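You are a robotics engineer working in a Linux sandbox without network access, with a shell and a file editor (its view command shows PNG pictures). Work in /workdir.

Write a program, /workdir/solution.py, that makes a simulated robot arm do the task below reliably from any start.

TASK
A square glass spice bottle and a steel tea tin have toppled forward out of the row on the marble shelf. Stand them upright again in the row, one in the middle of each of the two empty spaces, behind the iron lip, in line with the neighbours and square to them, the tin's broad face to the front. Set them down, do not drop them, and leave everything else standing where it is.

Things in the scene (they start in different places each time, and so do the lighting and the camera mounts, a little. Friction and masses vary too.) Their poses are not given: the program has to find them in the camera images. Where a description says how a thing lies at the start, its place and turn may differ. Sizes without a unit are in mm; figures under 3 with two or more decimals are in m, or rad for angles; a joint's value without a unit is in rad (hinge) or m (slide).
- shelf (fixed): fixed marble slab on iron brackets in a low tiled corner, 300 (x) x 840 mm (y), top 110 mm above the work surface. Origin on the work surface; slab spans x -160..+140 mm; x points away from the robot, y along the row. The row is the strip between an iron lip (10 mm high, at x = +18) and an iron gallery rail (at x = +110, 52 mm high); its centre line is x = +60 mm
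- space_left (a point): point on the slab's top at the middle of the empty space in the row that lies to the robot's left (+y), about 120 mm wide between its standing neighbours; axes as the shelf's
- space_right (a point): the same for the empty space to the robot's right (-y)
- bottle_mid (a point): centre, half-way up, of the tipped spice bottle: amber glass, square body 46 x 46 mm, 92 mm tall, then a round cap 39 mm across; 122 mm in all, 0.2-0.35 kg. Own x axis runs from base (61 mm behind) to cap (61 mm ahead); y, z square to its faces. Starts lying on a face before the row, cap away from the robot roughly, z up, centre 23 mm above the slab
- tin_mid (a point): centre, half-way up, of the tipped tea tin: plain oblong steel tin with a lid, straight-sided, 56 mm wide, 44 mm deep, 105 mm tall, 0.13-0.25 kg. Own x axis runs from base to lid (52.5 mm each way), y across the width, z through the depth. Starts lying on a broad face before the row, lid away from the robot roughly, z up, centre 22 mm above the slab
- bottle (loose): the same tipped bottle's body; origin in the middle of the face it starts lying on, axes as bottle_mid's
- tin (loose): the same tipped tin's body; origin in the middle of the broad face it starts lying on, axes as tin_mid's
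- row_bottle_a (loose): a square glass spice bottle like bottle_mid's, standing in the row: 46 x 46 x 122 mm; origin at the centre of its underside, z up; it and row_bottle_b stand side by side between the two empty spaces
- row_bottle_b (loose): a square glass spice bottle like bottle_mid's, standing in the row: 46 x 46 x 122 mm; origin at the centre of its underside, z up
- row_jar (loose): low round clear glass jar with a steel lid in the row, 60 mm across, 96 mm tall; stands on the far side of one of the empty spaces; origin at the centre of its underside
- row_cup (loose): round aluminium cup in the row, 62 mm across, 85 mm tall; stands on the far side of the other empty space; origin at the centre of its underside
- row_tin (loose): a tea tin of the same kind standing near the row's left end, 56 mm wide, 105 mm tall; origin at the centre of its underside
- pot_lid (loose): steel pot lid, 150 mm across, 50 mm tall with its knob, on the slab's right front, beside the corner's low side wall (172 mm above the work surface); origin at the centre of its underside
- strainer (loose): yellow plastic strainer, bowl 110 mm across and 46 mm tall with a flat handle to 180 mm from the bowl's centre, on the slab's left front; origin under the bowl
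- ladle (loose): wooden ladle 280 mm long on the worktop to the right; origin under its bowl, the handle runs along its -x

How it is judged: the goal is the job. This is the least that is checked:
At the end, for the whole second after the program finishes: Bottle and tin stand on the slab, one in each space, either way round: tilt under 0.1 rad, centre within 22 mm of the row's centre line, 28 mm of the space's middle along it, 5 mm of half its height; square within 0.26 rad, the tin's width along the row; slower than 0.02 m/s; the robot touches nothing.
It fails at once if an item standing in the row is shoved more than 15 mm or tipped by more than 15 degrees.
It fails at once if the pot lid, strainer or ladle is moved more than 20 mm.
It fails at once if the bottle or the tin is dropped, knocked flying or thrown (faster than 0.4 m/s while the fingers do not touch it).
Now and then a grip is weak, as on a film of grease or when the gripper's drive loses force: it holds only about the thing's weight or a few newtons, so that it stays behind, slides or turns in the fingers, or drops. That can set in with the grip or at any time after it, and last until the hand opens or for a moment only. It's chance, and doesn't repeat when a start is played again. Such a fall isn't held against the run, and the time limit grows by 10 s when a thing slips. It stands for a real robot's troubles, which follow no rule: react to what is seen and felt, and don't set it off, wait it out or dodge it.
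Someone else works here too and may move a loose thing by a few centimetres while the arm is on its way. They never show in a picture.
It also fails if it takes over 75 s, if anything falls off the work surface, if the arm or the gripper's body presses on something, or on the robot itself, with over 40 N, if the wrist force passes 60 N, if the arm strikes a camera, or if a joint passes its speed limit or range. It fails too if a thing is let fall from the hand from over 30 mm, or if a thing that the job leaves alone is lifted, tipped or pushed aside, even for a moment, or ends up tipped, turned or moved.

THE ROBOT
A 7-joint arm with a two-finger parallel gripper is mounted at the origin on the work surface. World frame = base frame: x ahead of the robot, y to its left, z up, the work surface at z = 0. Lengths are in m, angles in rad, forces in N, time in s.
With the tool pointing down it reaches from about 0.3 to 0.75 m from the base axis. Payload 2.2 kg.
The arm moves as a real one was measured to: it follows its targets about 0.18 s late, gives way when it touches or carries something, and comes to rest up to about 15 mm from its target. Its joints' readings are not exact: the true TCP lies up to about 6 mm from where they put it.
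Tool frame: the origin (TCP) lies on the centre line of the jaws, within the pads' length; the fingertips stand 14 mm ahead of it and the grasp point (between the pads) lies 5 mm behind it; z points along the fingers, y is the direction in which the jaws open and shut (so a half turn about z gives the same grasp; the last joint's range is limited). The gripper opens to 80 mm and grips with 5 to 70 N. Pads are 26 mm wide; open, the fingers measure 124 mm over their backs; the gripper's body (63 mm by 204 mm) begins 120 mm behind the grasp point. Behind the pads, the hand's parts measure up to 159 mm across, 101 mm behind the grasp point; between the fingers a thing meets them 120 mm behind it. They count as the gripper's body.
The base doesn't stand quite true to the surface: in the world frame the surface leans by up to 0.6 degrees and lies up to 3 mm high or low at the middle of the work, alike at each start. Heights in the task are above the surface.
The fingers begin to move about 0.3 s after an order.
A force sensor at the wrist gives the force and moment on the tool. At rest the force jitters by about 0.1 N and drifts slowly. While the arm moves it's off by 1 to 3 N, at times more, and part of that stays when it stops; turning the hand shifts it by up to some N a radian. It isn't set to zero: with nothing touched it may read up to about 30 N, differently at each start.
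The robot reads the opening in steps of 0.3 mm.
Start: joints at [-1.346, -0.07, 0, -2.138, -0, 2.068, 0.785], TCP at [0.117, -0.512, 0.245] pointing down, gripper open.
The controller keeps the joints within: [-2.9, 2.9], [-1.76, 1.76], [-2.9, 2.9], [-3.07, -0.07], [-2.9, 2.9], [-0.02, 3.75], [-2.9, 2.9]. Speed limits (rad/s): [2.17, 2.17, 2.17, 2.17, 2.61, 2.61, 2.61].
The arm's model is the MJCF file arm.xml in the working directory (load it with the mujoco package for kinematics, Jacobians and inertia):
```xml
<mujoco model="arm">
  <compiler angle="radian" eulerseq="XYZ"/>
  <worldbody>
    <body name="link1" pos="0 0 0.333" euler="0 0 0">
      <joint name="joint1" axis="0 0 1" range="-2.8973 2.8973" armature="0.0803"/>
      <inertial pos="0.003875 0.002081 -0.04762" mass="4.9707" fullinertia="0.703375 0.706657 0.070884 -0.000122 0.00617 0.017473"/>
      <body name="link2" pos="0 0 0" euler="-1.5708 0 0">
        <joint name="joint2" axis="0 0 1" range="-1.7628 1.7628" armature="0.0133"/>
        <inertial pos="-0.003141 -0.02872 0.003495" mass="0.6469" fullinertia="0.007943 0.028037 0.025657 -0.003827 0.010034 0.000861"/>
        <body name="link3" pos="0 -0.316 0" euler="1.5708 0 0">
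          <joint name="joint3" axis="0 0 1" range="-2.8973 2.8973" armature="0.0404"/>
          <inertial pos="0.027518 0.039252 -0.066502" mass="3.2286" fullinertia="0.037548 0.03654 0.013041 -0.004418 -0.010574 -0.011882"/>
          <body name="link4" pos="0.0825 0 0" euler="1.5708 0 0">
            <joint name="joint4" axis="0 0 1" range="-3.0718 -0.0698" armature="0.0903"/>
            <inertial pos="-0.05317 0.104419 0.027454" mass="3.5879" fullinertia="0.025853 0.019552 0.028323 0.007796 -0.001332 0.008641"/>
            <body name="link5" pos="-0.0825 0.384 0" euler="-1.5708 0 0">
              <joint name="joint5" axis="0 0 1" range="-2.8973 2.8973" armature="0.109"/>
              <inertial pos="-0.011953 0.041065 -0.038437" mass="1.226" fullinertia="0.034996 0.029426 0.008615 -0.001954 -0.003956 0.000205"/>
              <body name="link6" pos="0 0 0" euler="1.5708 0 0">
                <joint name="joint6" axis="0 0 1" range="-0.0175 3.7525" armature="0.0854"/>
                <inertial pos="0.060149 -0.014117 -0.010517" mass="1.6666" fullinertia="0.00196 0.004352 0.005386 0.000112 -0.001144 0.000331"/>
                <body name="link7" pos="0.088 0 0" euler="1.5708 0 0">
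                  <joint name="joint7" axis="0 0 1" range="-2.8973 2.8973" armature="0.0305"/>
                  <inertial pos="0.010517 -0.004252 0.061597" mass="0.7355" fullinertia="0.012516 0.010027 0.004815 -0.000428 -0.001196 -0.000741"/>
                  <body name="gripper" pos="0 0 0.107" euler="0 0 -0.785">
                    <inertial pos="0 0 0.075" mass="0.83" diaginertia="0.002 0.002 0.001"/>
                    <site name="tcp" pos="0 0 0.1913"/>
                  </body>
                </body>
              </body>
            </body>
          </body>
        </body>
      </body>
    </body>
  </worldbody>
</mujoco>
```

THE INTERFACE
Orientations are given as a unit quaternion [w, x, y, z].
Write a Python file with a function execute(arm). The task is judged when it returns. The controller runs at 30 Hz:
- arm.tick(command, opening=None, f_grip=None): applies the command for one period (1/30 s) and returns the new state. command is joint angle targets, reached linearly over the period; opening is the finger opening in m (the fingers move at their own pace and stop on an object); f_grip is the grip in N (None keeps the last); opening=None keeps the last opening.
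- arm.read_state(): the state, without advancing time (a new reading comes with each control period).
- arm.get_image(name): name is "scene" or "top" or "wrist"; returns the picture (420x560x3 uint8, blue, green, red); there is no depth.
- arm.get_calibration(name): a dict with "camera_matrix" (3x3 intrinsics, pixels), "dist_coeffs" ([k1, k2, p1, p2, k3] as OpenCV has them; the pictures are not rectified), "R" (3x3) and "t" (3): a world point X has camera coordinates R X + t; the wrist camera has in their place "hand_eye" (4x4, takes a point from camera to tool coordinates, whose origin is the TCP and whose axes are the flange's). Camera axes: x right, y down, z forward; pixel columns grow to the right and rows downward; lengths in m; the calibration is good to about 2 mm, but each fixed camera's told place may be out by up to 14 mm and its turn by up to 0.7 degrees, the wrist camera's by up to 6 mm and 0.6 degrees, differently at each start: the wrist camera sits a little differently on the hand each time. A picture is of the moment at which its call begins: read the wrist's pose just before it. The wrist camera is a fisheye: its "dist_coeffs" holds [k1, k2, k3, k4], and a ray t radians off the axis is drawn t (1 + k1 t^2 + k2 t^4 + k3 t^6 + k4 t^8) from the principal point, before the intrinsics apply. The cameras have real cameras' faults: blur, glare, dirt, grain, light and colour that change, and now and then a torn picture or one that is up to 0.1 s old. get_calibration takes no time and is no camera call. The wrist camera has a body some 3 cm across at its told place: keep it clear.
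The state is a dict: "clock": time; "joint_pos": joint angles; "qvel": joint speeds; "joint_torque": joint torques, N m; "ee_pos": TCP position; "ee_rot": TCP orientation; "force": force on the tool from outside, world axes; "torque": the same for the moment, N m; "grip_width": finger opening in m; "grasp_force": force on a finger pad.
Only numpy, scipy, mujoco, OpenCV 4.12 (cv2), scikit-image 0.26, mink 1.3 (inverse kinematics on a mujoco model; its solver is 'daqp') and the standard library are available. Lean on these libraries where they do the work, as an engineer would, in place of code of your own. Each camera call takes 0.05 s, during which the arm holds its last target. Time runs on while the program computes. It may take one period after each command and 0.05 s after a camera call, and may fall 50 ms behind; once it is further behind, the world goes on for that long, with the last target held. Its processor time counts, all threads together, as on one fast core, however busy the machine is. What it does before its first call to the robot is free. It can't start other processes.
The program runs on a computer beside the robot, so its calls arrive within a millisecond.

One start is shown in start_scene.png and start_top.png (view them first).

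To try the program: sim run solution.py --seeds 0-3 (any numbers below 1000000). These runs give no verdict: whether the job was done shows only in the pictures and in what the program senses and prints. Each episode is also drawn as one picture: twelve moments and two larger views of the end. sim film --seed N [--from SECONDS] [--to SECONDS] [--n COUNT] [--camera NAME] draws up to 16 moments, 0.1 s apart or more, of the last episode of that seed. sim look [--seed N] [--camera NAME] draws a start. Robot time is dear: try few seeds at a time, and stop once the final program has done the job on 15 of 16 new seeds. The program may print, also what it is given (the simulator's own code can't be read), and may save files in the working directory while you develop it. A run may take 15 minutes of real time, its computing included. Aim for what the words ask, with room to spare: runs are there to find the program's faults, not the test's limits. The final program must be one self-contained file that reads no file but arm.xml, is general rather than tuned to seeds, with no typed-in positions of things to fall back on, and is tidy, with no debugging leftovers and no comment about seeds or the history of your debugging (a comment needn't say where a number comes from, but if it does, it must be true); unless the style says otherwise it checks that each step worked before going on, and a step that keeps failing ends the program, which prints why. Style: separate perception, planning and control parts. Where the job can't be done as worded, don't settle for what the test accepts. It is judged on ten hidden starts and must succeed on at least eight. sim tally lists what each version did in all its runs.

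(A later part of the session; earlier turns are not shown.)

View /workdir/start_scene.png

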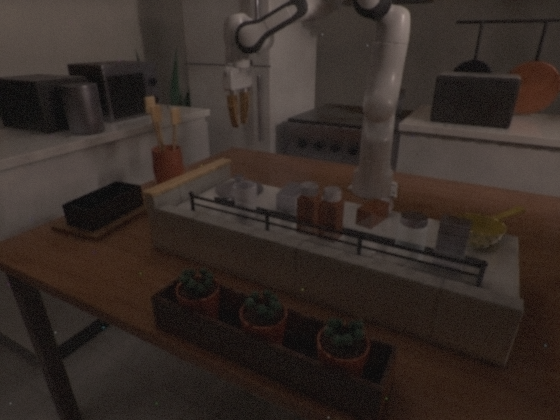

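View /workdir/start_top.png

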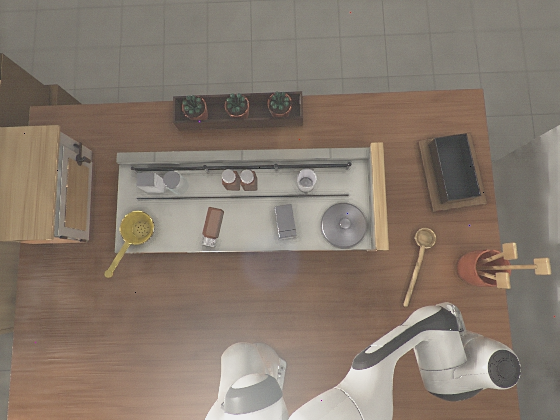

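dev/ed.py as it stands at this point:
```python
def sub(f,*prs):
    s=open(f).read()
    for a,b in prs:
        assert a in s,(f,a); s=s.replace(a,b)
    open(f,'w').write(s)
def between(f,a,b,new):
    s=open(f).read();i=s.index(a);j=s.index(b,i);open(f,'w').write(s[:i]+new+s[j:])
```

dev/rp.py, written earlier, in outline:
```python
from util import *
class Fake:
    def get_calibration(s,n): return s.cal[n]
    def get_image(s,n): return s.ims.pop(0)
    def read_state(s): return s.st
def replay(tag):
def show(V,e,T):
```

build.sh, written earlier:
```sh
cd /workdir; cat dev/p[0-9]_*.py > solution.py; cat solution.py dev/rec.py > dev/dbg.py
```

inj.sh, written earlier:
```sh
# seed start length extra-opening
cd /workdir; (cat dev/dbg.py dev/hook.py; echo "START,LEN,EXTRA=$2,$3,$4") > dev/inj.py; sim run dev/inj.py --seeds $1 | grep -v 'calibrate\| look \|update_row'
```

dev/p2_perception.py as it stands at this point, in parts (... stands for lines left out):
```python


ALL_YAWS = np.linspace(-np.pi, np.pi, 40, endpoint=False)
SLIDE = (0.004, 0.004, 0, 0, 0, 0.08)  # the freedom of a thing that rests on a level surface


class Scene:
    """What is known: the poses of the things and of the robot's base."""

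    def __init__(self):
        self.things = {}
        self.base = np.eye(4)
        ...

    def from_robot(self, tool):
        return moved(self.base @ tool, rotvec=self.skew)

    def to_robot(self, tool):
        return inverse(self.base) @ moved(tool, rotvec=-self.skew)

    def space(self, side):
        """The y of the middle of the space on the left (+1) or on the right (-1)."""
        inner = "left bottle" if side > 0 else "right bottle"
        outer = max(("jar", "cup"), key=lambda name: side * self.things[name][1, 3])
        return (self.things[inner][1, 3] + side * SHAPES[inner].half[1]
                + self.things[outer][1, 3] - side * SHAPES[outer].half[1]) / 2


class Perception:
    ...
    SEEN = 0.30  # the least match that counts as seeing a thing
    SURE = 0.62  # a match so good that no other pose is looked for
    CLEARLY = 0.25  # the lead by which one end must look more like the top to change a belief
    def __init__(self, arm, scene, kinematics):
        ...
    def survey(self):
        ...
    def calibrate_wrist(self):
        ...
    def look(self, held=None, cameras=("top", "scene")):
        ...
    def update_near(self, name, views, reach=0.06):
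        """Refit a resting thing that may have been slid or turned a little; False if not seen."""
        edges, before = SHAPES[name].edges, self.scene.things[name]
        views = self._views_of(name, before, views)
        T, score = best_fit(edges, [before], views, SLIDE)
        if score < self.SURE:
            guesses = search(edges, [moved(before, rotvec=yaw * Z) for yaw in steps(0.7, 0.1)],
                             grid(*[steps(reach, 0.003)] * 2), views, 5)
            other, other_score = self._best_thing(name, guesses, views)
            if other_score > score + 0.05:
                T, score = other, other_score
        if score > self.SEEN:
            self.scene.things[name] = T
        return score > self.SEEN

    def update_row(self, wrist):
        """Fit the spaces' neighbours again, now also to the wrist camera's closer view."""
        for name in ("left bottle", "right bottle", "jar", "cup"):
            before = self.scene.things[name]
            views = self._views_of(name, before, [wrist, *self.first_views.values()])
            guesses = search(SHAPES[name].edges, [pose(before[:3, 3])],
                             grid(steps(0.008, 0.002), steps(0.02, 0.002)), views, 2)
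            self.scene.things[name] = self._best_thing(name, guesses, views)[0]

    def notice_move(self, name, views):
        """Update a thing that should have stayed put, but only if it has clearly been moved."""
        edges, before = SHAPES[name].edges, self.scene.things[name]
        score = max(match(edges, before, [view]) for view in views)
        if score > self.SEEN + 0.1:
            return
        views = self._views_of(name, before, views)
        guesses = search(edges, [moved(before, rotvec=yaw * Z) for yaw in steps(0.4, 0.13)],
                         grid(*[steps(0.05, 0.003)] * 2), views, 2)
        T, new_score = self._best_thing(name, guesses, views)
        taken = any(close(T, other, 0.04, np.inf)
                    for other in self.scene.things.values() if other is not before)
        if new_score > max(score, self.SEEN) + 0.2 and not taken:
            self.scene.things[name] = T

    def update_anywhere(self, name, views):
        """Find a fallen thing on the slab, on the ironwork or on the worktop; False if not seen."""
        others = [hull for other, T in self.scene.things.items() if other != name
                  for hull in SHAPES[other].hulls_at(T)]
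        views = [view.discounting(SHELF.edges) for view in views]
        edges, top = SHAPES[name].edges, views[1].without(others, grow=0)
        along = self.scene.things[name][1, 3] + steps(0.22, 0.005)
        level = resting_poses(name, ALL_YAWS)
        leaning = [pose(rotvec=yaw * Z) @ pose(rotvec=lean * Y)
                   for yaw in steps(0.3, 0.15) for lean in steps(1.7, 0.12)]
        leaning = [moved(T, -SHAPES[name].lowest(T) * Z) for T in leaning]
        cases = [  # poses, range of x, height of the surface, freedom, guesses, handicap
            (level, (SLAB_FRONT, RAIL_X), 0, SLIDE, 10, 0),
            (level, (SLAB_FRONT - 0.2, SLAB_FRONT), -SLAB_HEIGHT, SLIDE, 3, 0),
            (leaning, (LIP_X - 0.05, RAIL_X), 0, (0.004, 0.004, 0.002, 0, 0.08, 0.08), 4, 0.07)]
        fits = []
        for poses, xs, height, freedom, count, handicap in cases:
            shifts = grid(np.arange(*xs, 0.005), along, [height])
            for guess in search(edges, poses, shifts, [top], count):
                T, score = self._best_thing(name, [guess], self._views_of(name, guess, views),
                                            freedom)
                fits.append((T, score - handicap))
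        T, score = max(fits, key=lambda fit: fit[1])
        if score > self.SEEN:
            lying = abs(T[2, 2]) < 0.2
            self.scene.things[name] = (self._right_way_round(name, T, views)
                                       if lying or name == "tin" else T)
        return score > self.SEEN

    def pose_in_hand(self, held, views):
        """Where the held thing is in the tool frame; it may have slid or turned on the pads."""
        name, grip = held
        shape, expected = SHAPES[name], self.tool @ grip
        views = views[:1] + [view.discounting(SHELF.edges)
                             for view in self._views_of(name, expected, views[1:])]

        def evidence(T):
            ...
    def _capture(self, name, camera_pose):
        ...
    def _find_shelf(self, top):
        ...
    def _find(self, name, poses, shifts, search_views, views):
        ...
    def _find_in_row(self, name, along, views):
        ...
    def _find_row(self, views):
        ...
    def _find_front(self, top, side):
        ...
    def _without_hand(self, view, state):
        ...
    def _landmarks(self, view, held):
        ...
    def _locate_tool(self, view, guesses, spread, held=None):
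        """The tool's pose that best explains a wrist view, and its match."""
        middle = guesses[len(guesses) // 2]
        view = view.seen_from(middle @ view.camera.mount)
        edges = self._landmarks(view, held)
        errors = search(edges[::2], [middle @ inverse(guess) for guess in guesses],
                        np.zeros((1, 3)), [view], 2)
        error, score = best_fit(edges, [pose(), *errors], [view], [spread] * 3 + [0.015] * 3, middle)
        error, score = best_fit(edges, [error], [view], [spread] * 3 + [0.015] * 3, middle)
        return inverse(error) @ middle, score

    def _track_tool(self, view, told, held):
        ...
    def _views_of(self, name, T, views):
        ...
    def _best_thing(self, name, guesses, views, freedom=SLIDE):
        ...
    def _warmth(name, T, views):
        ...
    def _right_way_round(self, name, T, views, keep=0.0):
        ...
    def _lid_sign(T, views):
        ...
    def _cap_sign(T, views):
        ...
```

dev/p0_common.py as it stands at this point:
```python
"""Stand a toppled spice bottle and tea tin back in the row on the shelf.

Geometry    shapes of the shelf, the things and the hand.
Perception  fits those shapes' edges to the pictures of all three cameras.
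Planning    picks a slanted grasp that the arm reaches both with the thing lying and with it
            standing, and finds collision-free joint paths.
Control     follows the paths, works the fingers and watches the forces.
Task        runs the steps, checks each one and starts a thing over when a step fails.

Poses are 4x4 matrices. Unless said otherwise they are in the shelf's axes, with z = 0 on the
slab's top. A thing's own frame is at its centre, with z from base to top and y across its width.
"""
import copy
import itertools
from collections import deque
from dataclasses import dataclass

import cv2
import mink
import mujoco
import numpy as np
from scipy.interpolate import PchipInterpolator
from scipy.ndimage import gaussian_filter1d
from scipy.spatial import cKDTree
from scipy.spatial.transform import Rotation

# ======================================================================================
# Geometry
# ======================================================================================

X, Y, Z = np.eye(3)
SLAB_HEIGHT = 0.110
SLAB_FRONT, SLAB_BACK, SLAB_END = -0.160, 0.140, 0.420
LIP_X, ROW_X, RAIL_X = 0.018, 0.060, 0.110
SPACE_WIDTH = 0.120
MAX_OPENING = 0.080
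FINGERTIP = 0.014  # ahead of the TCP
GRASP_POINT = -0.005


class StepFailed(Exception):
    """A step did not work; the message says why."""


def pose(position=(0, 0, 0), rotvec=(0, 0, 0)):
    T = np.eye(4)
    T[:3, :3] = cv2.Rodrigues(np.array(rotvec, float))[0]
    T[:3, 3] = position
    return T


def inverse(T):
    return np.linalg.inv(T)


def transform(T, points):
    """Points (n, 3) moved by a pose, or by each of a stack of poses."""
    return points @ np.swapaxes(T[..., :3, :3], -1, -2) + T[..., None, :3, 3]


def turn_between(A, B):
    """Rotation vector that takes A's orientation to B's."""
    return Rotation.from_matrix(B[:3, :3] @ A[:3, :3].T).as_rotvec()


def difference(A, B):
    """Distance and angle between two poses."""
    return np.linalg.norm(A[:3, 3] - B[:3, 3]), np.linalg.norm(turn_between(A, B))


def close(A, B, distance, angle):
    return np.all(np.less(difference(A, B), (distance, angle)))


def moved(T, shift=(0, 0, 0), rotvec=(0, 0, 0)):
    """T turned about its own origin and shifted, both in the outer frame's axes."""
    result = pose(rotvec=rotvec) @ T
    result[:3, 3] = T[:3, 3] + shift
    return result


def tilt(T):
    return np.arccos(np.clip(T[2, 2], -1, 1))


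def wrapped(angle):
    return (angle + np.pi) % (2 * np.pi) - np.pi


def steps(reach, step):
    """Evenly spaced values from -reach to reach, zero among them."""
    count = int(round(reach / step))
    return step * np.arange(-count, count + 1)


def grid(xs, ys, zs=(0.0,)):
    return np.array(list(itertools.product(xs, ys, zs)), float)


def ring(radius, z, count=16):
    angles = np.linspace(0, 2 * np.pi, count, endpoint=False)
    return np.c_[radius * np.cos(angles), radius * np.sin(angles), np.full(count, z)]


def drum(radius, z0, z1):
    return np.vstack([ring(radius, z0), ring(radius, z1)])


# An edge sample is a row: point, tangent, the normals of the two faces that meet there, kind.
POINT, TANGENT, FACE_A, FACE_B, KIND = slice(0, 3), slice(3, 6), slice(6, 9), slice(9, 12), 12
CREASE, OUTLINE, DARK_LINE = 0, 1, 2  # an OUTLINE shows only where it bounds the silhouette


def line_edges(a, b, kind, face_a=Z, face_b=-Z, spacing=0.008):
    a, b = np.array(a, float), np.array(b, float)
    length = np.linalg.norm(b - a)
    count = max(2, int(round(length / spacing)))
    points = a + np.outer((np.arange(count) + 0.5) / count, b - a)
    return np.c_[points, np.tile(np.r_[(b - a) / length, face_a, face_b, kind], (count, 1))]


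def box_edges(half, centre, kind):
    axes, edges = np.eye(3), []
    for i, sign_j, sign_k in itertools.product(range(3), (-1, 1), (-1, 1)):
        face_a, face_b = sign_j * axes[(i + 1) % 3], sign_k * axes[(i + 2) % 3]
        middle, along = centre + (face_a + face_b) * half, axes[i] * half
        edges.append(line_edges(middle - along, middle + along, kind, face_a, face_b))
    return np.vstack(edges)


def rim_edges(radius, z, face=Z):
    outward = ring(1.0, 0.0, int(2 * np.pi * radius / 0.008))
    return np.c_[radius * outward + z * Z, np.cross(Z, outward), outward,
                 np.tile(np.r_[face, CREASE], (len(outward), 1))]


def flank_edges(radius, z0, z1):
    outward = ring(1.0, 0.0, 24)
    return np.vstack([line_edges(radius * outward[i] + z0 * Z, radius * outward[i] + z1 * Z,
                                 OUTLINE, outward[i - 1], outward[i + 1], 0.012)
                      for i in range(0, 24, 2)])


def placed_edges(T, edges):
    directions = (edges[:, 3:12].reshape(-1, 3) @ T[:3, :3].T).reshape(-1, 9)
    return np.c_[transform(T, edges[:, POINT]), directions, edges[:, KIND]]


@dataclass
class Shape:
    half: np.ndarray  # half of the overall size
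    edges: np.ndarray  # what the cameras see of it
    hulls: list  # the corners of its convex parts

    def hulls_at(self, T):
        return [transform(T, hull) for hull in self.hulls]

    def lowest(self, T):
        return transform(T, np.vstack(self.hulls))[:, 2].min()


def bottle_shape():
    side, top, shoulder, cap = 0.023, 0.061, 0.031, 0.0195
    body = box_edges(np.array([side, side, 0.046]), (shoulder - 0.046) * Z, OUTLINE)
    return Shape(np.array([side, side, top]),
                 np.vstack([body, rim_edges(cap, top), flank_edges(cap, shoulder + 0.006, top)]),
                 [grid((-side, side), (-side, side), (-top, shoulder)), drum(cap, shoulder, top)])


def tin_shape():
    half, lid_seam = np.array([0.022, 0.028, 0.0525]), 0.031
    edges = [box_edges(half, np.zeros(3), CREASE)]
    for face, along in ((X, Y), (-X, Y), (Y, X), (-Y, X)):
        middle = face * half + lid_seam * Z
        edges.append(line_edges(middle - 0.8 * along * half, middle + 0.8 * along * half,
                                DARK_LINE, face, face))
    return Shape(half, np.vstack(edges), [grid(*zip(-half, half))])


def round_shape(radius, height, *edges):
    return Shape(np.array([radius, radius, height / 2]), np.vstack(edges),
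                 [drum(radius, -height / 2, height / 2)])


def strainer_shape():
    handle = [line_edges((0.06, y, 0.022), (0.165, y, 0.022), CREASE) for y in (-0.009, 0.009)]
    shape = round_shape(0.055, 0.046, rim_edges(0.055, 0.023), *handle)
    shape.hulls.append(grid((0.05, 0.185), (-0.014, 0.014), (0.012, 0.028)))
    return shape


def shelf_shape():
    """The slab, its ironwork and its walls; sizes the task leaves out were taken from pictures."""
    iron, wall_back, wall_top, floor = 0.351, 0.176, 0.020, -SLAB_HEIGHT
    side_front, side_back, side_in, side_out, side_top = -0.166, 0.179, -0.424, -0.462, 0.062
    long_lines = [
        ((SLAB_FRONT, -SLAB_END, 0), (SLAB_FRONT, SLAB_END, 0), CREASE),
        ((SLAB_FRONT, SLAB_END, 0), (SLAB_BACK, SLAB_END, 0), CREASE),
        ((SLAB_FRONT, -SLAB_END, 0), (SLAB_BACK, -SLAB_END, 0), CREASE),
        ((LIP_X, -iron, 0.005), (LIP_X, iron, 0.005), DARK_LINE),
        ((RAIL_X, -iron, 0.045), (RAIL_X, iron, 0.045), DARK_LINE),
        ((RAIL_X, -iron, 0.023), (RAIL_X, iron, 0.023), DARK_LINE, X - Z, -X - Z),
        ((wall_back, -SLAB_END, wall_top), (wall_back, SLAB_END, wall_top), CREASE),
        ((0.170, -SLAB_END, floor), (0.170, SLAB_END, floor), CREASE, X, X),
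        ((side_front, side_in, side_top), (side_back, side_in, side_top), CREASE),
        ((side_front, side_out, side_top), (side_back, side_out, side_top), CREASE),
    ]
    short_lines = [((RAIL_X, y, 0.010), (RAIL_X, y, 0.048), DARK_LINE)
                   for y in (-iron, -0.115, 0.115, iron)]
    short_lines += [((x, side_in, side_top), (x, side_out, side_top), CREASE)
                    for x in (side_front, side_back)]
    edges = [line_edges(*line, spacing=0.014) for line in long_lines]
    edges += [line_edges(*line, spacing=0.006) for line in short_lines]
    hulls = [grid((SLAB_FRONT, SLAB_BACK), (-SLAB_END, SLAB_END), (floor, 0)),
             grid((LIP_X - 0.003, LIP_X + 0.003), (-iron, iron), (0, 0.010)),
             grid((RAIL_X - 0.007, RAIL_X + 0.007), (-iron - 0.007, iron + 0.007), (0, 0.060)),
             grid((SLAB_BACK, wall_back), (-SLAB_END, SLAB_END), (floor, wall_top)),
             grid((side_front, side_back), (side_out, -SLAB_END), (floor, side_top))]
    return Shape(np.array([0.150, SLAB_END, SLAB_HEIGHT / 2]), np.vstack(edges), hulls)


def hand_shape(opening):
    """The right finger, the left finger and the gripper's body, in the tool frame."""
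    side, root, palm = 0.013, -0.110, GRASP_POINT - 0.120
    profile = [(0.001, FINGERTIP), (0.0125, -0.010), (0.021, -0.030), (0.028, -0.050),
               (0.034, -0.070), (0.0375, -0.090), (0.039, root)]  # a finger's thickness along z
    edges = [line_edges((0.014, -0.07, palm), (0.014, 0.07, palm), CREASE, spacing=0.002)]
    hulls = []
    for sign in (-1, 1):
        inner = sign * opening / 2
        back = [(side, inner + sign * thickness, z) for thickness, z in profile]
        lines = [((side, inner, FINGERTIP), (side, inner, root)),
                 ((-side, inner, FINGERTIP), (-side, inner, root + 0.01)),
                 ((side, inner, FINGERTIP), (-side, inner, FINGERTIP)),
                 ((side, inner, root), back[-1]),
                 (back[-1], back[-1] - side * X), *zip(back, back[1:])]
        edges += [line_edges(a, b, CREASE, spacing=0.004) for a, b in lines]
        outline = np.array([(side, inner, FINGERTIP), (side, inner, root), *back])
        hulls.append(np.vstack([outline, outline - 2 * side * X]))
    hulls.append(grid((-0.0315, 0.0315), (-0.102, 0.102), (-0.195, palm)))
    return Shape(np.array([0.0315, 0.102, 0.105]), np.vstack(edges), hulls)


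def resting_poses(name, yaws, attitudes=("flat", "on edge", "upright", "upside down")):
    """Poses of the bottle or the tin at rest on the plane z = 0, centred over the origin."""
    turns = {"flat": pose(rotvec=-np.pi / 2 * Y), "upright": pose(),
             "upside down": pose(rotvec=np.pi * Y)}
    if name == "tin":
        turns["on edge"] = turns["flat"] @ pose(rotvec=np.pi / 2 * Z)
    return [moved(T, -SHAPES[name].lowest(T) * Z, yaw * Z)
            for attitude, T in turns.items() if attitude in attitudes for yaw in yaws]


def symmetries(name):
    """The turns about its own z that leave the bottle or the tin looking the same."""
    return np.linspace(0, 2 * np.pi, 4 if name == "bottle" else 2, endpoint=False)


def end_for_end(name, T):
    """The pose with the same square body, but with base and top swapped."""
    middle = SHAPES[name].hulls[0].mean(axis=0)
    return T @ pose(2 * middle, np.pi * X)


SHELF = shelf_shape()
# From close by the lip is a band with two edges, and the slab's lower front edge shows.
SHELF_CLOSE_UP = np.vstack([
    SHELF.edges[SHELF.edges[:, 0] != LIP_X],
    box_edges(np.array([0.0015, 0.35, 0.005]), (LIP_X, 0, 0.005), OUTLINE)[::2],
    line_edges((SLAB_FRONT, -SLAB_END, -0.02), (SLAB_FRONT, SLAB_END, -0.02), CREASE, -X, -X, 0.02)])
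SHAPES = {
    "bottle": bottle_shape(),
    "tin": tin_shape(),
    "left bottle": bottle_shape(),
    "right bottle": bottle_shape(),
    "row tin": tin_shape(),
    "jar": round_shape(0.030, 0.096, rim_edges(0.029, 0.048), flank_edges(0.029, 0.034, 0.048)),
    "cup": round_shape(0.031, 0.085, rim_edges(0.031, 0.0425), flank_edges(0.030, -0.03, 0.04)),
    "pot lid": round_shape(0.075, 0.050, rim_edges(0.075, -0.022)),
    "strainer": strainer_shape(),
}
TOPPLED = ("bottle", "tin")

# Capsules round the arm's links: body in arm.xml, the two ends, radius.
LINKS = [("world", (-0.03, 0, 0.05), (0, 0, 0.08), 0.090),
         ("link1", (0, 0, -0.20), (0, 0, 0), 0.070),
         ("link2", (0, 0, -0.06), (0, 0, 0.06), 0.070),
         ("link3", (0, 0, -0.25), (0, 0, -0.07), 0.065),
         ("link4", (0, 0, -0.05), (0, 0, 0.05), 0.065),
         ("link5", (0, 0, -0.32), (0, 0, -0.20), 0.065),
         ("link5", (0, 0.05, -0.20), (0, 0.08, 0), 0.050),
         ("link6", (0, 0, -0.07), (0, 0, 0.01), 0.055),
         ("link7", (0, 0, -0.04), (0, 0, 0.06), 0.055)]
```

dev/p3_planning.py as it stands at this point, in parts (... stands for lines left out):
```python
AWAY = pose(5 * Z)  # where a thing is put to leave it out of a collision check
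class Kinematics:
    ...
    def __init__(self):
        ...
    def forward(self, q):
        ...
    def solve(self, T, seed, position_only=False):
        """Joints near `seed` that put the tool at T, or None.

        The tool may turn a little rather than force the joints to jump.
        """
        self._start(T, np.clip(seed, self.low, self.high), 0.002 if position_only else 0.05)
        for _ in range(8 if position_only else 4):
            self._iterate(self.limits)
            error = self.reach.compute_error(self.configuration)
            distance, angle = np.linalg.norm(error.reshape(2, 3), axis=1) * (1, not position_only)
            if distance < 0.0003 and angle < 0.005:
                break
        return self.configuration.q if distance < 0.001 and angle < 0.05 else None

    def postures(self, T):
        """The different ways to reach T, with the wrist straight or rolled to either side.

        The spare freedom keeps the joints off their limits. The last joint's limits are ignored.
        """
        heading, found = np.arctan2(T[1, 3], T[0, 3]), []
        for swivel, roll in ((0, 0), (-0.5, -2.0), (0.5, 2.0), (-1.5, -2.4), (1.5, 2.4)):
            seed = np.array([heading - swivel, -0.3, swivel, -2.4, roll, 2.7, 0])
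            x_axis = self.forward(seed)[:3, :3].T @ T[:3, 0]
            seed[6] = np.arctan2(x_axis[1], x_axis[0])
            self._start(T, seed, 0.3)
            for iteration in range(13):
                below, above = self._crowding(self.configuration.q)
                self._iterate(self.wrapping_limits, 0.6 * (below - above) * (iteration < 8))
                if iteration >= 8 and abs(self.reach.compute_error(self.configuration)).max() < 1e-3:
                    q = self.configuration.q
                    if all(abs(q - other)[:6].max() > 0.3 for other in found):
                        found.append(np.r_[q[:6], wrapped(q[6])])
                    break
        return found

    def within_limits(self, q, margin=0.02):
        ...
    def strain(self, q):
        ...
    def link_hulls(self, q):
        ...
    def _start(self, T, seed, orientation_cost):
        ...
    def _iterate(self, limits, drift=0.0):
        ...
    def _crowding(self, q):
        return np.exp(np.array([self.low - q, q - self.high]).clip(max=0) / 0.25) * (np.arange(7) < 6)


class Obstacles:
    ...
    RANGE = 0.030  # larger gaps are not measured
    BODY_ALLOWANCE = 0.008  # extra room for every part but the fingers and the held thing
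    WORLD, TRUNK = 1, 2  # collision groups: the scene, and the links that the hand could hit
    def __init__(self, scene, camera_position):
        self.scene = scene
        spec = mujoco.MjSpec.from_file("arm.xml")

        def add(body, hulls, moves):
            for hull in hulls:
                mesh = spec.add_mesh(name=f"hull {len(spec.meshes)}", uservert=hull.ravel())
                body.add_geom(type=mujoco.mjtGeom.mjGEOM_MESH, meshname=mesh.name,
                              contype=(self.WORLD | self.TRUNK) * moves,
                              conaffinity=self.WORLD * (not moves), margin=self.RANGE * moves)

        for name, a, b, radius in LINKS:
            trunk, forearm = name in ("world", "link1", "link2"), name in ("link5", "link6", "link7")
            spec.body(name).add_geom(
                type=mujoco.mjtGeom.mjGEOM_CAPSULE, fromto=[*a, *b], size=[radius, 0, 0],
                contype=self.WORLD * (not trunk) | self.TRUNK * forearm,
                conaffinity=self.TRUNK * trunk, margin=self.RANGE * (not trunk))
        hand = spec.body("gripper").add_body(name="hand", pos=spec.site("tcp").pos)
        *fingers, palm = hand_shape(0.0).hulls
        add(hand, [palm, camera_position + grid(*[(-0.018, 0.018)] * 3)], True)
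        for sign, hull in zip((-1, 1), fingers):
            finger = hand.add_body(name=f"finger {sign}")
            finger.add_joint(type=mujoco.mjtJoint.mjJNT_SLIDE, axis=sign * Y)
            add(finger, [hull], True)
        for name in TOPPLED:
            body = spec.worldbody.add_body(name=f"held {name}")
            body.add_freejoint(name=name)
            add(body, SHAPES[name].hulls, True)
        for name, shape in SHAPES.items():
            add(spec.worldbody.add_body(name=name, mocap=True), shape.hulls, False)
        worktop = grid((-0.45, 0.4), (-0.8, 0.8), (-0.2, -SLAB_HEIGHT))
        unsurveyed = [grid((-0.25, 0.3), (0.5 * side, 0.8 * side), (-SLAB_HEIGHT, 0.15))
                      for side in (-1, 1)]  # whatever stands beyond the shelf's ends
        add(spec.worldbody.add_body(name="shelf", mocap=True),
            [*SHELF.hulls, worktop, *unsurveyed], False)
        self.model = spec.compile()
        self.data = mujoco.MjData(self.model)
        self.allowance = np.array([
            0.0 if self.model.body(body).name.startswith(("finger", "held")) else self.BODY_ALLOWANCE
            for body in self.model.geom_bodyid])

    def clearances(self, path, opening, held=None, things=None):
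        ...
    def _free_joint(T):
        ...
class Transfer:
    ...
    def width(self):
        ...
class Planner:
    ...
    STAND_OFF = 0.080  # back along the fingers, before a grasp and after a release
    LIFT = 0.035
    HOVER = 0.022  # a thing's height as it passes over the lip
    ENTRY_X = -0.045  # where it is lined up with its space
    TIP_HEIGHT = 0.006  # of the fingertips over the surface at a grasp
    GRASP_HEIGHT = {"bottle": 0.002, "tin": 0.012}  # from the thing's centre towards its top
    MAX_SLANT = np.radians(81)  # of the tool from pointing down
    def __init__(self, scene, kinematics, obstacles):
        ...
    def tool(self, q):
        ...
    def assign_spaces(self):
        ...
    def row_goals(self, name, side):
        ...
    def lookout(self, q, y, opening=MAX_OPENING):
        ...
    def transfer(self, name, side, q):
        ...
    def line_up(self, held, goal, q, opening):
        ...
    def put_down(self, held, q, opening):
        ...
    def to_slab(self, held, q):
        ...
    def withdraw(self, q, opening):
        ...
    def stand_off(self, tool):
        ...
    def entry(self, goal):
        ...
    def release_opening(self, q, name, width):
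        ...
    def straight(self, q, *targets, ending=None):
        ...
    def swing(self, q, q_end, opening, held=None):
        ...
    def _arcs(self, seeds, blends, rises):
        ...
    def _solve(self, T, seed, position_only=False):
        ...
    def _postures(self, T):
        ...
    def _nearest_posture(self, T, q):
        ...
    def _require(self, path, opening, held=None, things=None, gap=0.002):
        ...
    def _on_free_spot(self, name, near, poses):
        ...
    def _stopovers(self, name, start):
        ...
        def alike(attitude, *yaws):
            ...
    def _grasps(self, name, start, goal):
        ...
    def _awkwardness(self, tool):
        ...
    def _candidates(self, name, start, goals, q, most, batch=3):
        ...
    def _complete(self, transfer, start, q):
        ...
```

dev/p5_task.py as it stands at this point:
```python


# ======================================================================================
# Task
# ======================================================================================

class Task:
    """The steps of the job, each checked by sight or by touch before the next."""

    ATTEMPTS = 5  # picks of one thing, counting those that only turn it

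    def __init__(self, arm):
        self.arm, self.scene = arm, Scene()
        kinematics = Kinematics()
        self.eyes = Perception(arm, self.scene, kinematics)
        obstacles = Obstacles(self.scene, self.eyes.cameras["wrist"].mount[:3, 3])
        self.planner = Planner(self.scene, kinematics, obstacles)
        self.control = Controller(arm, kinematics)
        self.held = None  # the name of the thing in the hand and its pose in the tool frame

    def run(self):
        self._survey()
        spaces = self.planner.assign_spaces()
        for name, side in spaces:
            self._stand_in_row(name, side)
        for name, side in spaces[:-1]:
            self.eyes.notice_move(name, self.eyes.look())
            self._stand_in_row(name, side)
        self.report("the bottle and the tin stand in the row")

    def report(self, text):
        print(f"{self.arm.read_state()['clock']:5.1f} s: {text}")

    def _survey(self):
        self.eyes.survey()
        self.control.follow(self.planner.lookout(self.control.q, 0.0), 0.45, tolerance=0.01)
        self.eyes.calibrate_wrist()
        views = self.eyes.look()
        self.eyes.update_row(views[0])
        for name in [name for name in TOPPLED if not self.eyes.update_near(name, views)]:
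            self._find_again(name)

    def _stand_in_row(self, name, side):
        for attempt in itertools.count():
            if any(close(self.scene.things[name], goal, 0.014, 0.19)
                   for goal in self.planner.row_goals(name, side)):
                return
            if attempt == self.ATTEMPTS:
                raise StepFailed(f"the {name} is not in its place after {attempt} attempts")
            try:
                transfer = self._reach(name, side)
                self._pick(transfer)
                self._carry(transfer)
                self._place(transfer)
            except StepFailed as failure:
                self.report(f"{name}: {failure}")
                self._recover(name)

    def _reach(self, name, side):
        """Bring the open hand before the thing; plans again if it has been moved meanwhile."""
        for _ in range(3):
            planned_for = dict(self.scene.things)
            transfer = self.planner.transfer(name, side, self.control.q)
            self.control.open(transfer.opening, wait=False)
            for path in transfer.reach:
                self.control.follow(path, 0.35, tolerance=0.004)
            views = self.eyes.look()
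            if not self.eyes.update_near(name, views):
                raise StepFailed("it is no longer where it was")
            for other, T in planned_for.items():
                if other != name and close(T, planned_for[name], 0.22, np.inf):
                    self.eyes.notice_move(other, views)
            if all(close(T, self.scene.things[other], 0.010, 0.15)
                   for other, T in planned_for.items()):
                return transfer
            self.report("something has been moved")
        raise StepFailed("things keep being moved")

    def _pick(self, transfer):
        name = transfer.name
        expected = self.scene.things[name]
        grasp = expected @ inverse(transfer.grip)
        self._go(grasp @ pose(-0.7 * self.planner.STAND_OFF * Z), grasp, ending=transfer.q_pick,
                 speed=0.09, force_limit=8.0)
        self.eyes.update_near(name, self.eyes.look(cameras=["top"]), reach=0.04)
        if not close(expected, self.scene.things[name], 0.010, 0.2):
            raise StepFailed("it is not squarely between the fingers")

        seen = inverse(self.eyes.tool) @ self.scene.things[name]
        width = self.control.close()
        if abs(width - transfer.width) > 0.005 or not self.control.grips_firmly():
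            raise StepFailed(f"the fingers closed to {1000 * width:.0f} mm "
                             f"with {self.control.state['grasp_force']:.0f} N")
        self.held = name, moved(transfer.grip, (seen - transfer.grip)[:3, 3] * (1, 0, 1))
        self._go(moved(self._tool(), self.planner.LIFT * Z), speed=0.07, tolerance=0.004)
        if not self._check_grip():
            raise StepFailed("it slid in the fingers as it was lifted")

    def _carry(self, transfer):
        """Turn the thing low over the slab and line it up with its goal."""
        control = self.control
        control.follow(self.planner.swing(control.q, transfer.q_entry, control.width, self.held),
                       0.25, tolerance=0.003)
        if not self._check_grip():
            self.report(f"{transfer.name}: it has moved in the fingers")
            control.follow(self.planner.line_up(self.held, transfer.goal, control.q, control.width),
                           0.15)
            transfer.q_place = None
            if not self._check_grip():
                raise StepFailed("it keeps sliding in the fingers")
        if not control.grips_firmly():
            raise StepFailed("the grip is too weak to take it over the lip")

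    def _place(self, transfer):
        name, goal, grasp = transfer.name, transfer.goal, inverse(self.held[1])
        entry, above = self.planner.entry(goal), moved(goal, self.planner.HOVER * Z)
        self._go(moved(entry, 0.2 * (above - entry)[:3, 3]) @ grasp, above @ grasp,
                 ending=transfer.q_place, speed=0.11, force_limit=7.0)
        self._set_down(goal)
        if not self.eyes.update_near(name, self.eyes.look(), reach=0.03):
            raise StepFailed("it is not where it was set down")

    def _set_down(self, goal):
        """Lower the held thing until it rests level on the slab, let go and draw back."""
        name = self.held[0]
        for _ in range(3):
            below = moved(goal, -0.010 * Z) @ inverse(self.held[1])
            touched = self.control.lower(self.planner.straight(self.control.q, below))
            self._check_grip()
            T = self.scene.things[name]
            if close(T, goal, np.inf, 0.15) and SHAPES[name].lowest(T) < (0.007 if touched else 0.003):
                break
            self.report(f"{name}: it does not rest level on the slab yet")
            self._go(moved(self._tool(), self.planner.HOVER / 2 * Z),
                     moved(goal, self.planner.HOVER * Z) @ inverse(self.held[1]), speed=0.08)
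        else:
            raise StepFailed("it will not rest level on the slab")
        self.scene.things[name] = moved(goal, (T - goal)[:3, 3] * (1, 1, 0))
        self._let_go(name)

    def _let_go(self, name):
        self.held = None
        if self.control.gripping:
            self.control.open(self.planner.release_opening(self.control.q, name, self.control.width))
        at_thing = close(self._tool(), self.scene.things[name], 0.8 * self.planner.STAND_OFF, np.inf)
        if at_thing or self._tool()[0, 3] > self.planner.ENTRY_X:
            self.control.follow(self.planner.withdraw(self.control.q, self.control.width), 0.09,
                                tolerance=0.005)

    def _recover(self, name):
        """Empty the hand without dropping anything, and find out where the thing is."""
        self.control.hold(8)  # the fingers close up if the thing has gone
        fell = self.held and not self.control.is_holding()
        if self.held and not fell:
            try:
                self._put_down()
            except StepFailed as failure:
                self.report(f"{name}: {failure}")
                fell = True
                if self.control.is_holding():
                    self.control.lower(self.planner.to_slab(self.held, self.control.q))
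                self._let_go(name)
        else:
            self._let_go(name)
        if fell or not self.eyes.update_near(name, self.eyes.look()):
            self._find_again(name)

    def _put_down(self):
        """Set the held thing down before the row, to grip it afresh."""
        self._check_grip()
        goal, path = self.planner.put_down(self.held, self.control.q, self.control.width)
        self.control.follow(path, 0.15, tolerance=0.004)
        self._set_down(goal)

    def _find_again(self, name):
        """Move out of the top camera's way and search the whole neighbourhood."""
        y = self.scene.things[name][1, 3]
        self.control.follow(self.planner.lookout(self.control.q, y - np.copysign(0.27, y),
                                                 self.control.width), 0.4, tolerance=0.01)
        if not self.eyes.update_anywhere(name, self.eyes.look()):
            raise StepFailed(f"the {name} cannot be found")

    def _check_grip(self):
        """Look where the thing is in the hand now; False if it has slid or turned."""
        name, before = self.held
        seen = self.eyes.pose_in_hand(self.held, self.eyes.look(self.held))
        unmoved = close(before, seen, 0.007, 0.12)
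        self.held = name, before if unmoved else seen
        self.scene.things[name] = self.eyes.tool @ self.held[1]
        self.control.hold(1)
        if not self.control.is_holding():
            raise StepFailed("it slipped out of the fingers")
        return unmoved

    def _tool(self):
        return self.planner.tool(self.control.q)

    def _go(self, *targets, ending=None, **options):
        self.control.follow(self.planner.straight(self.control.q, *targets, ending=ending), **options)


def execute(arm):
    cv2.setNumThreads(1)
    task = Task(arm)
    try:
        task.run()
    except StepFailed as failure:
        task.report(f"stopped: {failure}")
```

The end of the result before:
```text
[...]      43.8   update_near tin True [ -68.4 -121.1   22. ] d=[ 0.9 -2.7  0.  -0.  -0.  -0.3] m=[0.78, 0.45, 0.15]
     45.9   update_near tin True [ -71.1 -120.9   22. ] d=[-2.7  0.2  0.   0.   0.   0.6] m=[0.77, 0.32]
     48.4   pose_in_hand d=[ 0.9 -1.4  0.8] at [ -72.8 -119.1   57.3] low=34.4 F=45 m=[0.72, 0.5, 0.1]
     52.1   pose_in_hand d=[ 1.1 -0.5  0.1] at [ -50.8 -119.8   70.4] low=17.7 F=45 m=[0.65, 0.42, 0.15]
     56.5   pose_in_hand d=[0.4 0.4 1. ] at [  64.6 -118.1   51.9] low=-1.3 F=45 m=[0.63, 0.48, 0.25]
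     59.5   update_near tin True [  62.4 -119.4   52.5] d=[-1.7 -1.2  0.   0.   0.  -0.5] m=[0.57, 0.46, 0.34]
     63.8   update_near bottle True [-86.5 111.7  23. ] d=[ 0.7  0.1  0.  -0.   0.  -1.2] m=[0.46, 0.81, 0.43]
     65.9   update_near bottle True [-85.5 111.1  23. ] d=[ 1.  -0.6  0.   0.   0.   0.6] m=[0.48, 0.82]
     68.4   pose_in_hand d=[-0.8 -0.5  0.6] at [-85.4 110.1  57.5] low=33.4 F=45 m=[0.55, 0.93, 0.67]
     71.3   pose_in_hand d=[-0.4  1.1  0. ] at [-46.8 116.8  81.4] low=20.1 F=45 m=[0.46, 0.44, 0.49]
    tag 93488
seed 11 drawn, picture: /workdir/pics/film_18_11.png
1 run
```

```bash
cd /workdir; python3 - <<'E'
import sys;sys.path.insert(0,'dev')
from ed import *
f='dev/p2_perception.py'
between(f,'            lying = abs(T[2, 2])','        return score > self.SEEN\n\n    def pose_in_hand','''            agreement = T[:3, 2] @ before[:3, 2]  # a short fall hardly turns a thing end for end
            T = end_for_end(name, T) if agreement < 0 else T
            T = self._right_way_round(name, T, views, abs(agreement))
            self.scene.things[name] = moved(T, max(surface - SHAPES[name].lowest(T), 0) * Z)
''')
sub(f,("        along = self.scene.things[name][1, 3] + steps","        before = self.scene.things[name]\n        along = before[1, 3] + steps"),
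("fits.append((T, score - handicap))\n        T, score = max","fits.append((T, score - handicap - 0.4 * difference(T, before)[0], height))\n        T, score, surface = max"),
('''        error, score = best_fit(edges, [pose(), *errors], [view], [spread] * 3 + [0.015] * 3, middle)
        error, score = best_fit(edges, [error], [view], [spread] * 3 + [0.015] * 3, middle)
''','''        freedom = [spread] * 3 + [0.015] * 3
        rough, _ = best_fit(edges, [pose(), *errors], [view], freedom, middle)
        error, score = best_fit(edges, [rough], [view], freedom, middle)
'''))
sub('dev/p0_common.py',("(SLAB_FRONT, SLAB_END, -0.02), CREASE, -X, -X, 0.02)])","(SLAB_FRONT, SLAB_END, -0.02),\n               CREASE, -X, -X, spacing=0.02)])"))
sub('dev/p3_planning.py',('''                if iteration >= 8 and abs(self.reach.compute_error(self.configuration)).max() < 1e-3:''','''                error = self.reach.compute_error(self.configuration)
                if iteration >= 8 and abs(error).max() < 1e-3:'''),
('''        return np.exp(np.array([self.low - q, q - self.high]).clip(max=0) / 0.25) * (np.arange(7) < 6)''','''        """How near each joint but the last is to its lower and its upper limit, from 0 to 1."""
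        margins = np.array([q - self.low, self.high - q]).clip(min=0)
        return np.exp(-margins / 0.25) * (np.arange(7) < 6)'''),
('''trunk, forearm = name in ("world", "link1", "link2"), name in''','''trunk = name in ("world", "link1", "link2")
            forearm = name in'''),
('''        self.allowance = np.array([
            0.0 if self.model.body(body).name.startswith(("finger", "held")) else self.BODY_ALLOWANCE
''','''        self.allowance = self.BODY_ALLOWANCE * np.array([
            not self.model.body(body).name.startswith(("finger", "held"))
'''))
sub('dev/p5_task.py',('''            if close(T, goal, np.inf, 0.15) and SHAPES[name].lowest(T) < (0.007 if touched else 0.003):''','''            on_slab = SHAPES[name].lowest(T) < (0.007 if touched else 0.003)
            if on_slab and close(T, goal, np.inf, 0.15):'''),
("        self.control.follow(self.planner.straight(self.control.q, *targets, ending=ending), **options)","        path = self.planner.straight(self.control.q, *targets, ending=ending)\n        self.control.follow(path, **options)"),
("        fell = self.held and not","        if self.held:\n            self.scene.things[name] = self._tool() @ self.held[1]\n        fell = self.held and not"))
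between('dev/p5_task.py','    def _let_go','    def _recover','''    def _let_go(self, name):
        control, planner, tool = self.control, self.planner, self._tool()
        self.held = None
        if control.gripping:
            control.open(planner.release_opening(control.q, name, control.width))
        at_thing = close(tool, self.scene.things[name], 0.8 * planner.STAND_OFF, np.inf)
        if at_thing or tool[0, 3] > planner.ENTRY_X:
            control.follow(planner.withdraw(control.q, control.width), 0.09, tolerance=0.005)

''')
E
sh dev/build.sh; sh dev/inj.sh 11 6.25 3 0.012
```

```text
seed 11: ran (31.07 s, 4.75 s of it while the program computed)
  peaks (forces smoothed over 0.04 s; joint_speed as a share of its limit): {'wrist_N': 2.94, 'joint_speed': 0.59}
  printed:
      4.5   update_near bottle True [-87.1 111.5  23. ] d=[-0.5 -0.6  0.   0.   0.   0.6] m=[0.82, 0.0, 0.56]
      4.5   update_near tin True [-69.7 -68.   22. ] d=[-0.7  0.5  0.   0.   0.  -0.8] m=[0.81, 0.29, 0.19]
      7.5   update_near tin True [-69.4 -70.5  22. ] d=[ 0.3 -2.4  0.   0.  -0.  -1.3] m=[0.56, 0.7, 0.19]
      9.6   update_near tin True [-69.7 -71.1  22. ] d=[-0.4 -0.7  0.  -0.  -0.  -1.6] m=[0.6, 0.46]
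     11.9   pose_in_hand d=[-0.3 -0.4 -0.2] at [-70.6 -69.1  57.7] low=35.5 F=45 m=[0.65, 0.39, 0.05]
     15.5   pose_in_hand d=[-1.3  1.4 -0.6] at [ -43.4 -129.3   70.4] low=17.3 F=45 m=[0.8, 0.56, 0.16]
     17.1 s: tin: it slipped in the fingers
     17.4 INJECT end
     23.6   update_anywhere tin True [ 53.  -55.6  52.5] d=[ 13.5  64.9 -26.    0.6   0.4 -91. ] m=[0.03, 0.49, 0.14]
     24.9 s: tin: found no way to move the tin
     25.6   update_near tin True [ 53.2 -55.6  52.5] d=[ 0.2 -0.   0.   0.   0.   0.1] m=[0.03, 0.48, 0.14]
     26.1 s: tin: found no way to move the tin
     26.8   update_near tin True [ 52.8 -55.6  52.5] d=[-0.4 -0.   0.   0.   0.  -0.2] m=[0.04, 0.48, 0.15]
     27.3 s: tin: found no way to move the tin
     28.0   update_near tin True [ 53.4 -55.6  52.5] d=[0.6 0.  0.  0.  0.  0.2] m=[0.02, 0.49, 0.14]
     28.7 s: tin: found no way to move the tin
     29.4   update_near tin True [ 53.1 -55.8  52.5] d=[-0.3 -0.2  0.   0.   0.   0.1] m=[0.04, 0.47, 0.16]
     29.5 s: stopped: the tin is not in its place after 5 attempts
    tag 93488
seed 11 drawn, picture: /workdir/pics/film_19_11.png
1 run
```

```bash
cd /workdir; python3 dev/rp.py 93488 23.6
```

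View /tmp/a.png

View /workdir/pics/film_19_11.png

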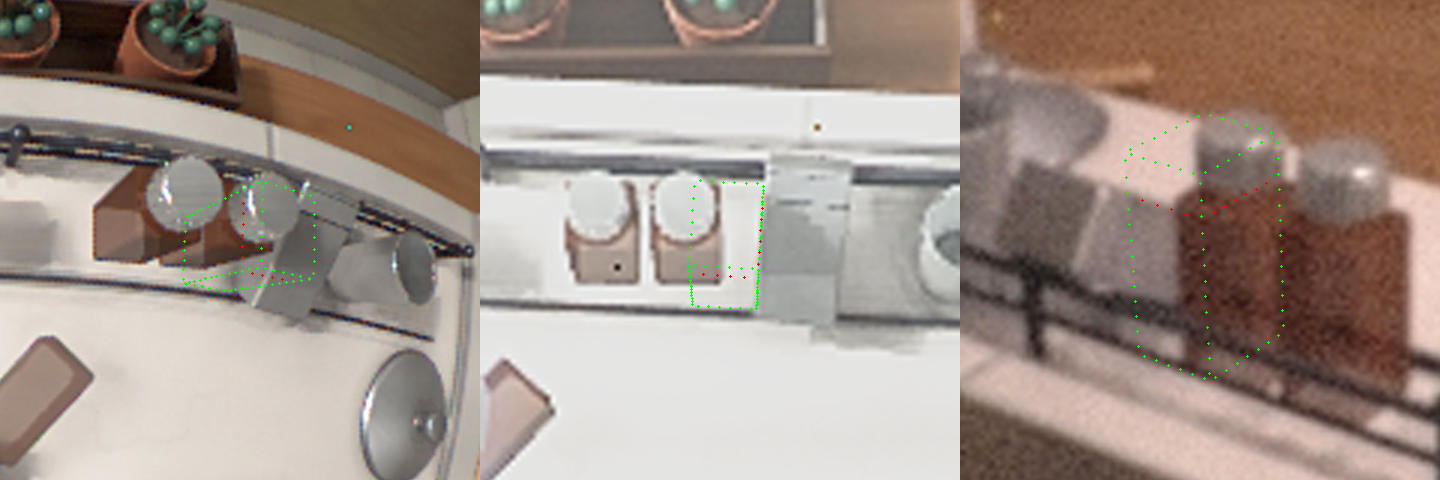

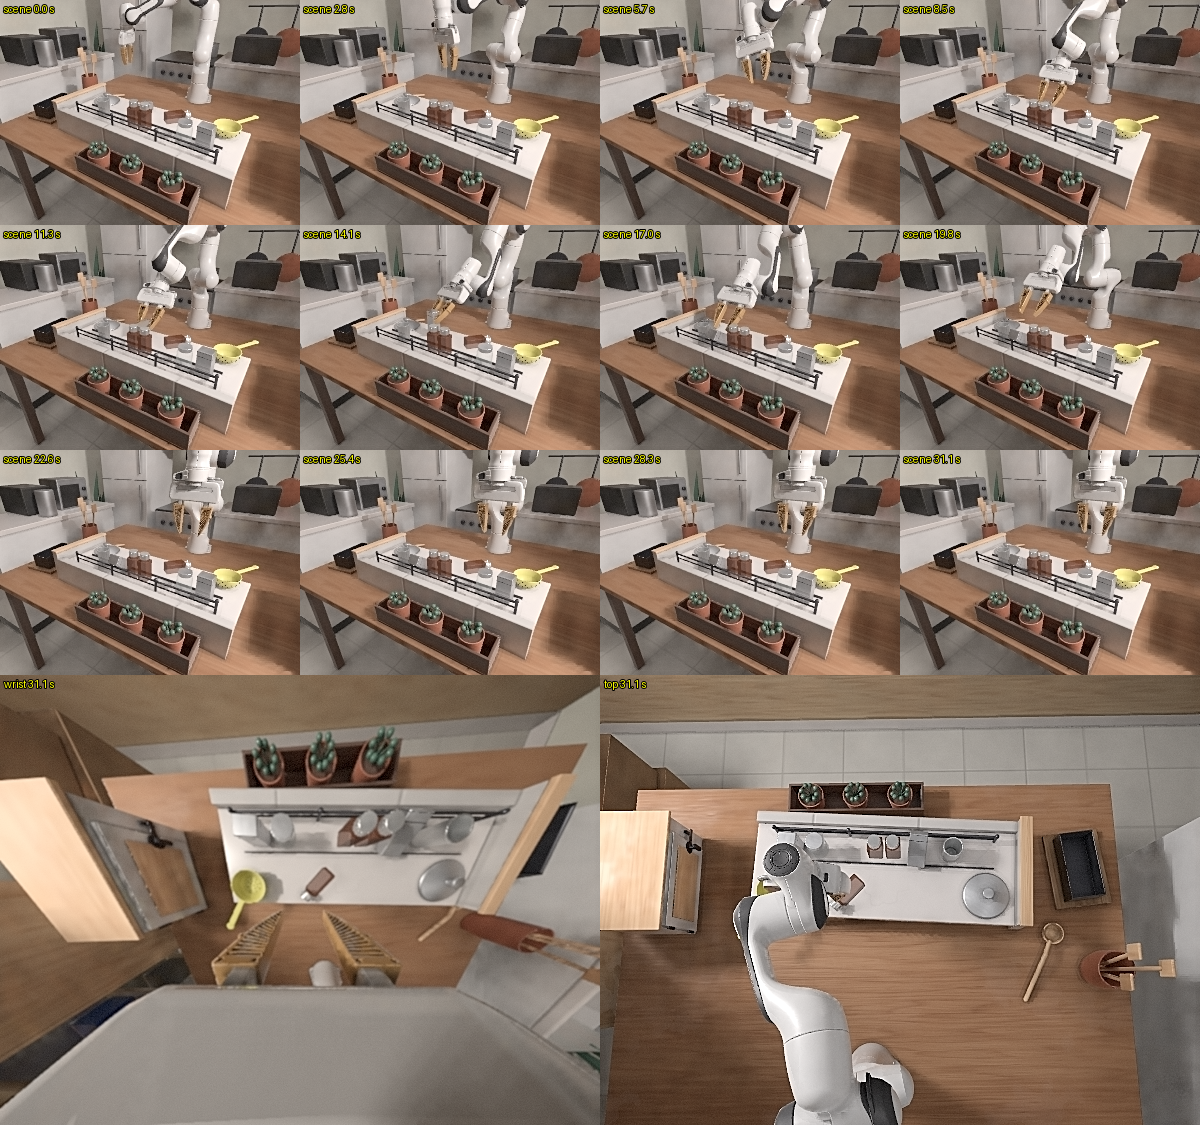

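```bash
cd /workdir; python3 - <<'E'
import sys;sys.path.insert(0,'dev')
from ed import *
f='dev/p2_perception.py'
between(f,'    def update_anywhere','    def pose_in_hand','''    def update_anywhere(self, name, views):
        """Find a fallen thing on the slab, on the ironwork or on the worktop; False if not seen."""
        shape, before = SHAPES[name], self.scene.things[name]
        others = [hull for other, T in self.scene.things.items() if other != name
                  for hull in SHAPES[other].hulls_at(T)]
        views = [view.discounting(SHELF.edges) for view in views]
        top = views[1].without(others, grow=0)
        level = resting_poses(name, ALL_YAWS)
        leaning = [pose(rotvec=yaw * Z) @ pose(rotvec=lean * Y)
                   for yaw in steps(0.3, 0.15) for lean in steps(1.7, 0.12)]
        leaning = [moved(T, -shape.lowest(T) * Z) for T in leaning]
        cases = [  # poses, range of x, reach in y, height of the support, freedom, guesses
            (level, (SLAB_FRONT, RAIL_X), 0.22, 0, SLIDE, 10),
            (level, (SLAB_FRONT - 0.2, SLAB_FRONT), 0.22, -SLAB_HEIGHT, SLIDE, 3),
            (leaning, (LIP_X - 0.05, RAIL_X), 0.06, 0.004, LEAN, 8)]
        fits = []
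        for poses, xs, reach, height, freedom, count in cases:
            shifts = grid(np.arange(*xs, 0.005), before[1, 3] + steps(reach, 0.005), [height])
            for guess in search(shape.edges, poses, shifts, [top], count):
                T, score = self._best_thing(name, [guess], self._views_of(name, guess, views),
                                            freedom)
                doubt = 0.4 * difference(T, before)[0] + 0.05 * (poses is leaning)
                fits.append((T, score - doubt - self.scene.is_taken(name, T), height))
        T, score, height = max(fits, key=lambda fit: fit[1])
        if score > self.SEEN:
            agreement = T[:3, 2] @ before[:3, 2]  # a short fall hardly turns a thing end for end
            T = end_for_end(name, T) if agreement < 0 else T
            T = self._right_way_round(name, T, views, abs(agreement))
            self.scene.things[name] = moved(T, max(min(height, 0) - shape.lowest(T), 0) * Z)
        return score > self.SEEN

''')
sub(f,("level surface\n","level surface\nLEAN = (0.004, 0.004, 0.004, 0, 0.1, 0.08)  # and of one that leans on the lip or the rail\n"),
('''        taken = any(close(T, other, 0.04, np.inf)
                    for other in self.scene.things.values() if other is not before)
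        if new_score > max(score, self.SEEN) + 0.2 and not taken:''','''        if new_score > max(score, self.SEEN) + 0.2 and not self.scene.is_taken(name, T):'''),
("if other_score > score + 0.05:","if other_score > score + 0.05 and not self.scene.is_taken(name, other):"),
('''    def space(self''','''    def is_taken(self, name, T):
        """Whether a thing at T would reach well into another one."""
        core = transform(T, SHAPES[name].half * grid(*[(-0.7, 0, 0.7)] * 3))
        return any(np.all(abs(transform(inverse(place), core)) < 0.8 * SHAPES[other].half, 1).any()
                   for other, place in self.things.items() if other != name)

    def space(self'''))
E
cat > dev/t12.py <<'E'
from rp import *
for tag in('93488','130029','92383'):
  for c,P,V in replay(tag):
    if c['name']=='update_anywhere':
        n=c['args'][0];S=P.scene;t=time.process_time();print(P.update_anywhere(n,V),vec(S.things[n]),time.process_time()-t)
        if tag=='93488': cv2.imwrite('/tmp/a.png',tile(show(V,SHAPES[n].edges,S.things[n]),3))
        PL=Planner(S,K,Obstacles(S,P.cameras['wrist'].mount[:3,3]))
        try: tr=PL.transfer(n,-1,c['state']['joint_pos']);print(vec(tr.goal))
        except StepFailed as e: print(e)
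E
python3 dev/t12.py
```

View /tmp/a.png

```text
True [  60.7 -106.5   46.7    1.5   59.7   -2.2] 1.737002586
found no way to move the tin
True [-32.  -52.6  23.  -57.  -76.3 -57. ] 1.2508741290000014
[-71.  -50.   23.   46.7 -80.9  46.7]
True [-101.1 -122.    22.   -14.6  -89.1  -14.6] 2.0815441930000027
[  60.  -116.8   52.5    0.     0.   180. ]
```

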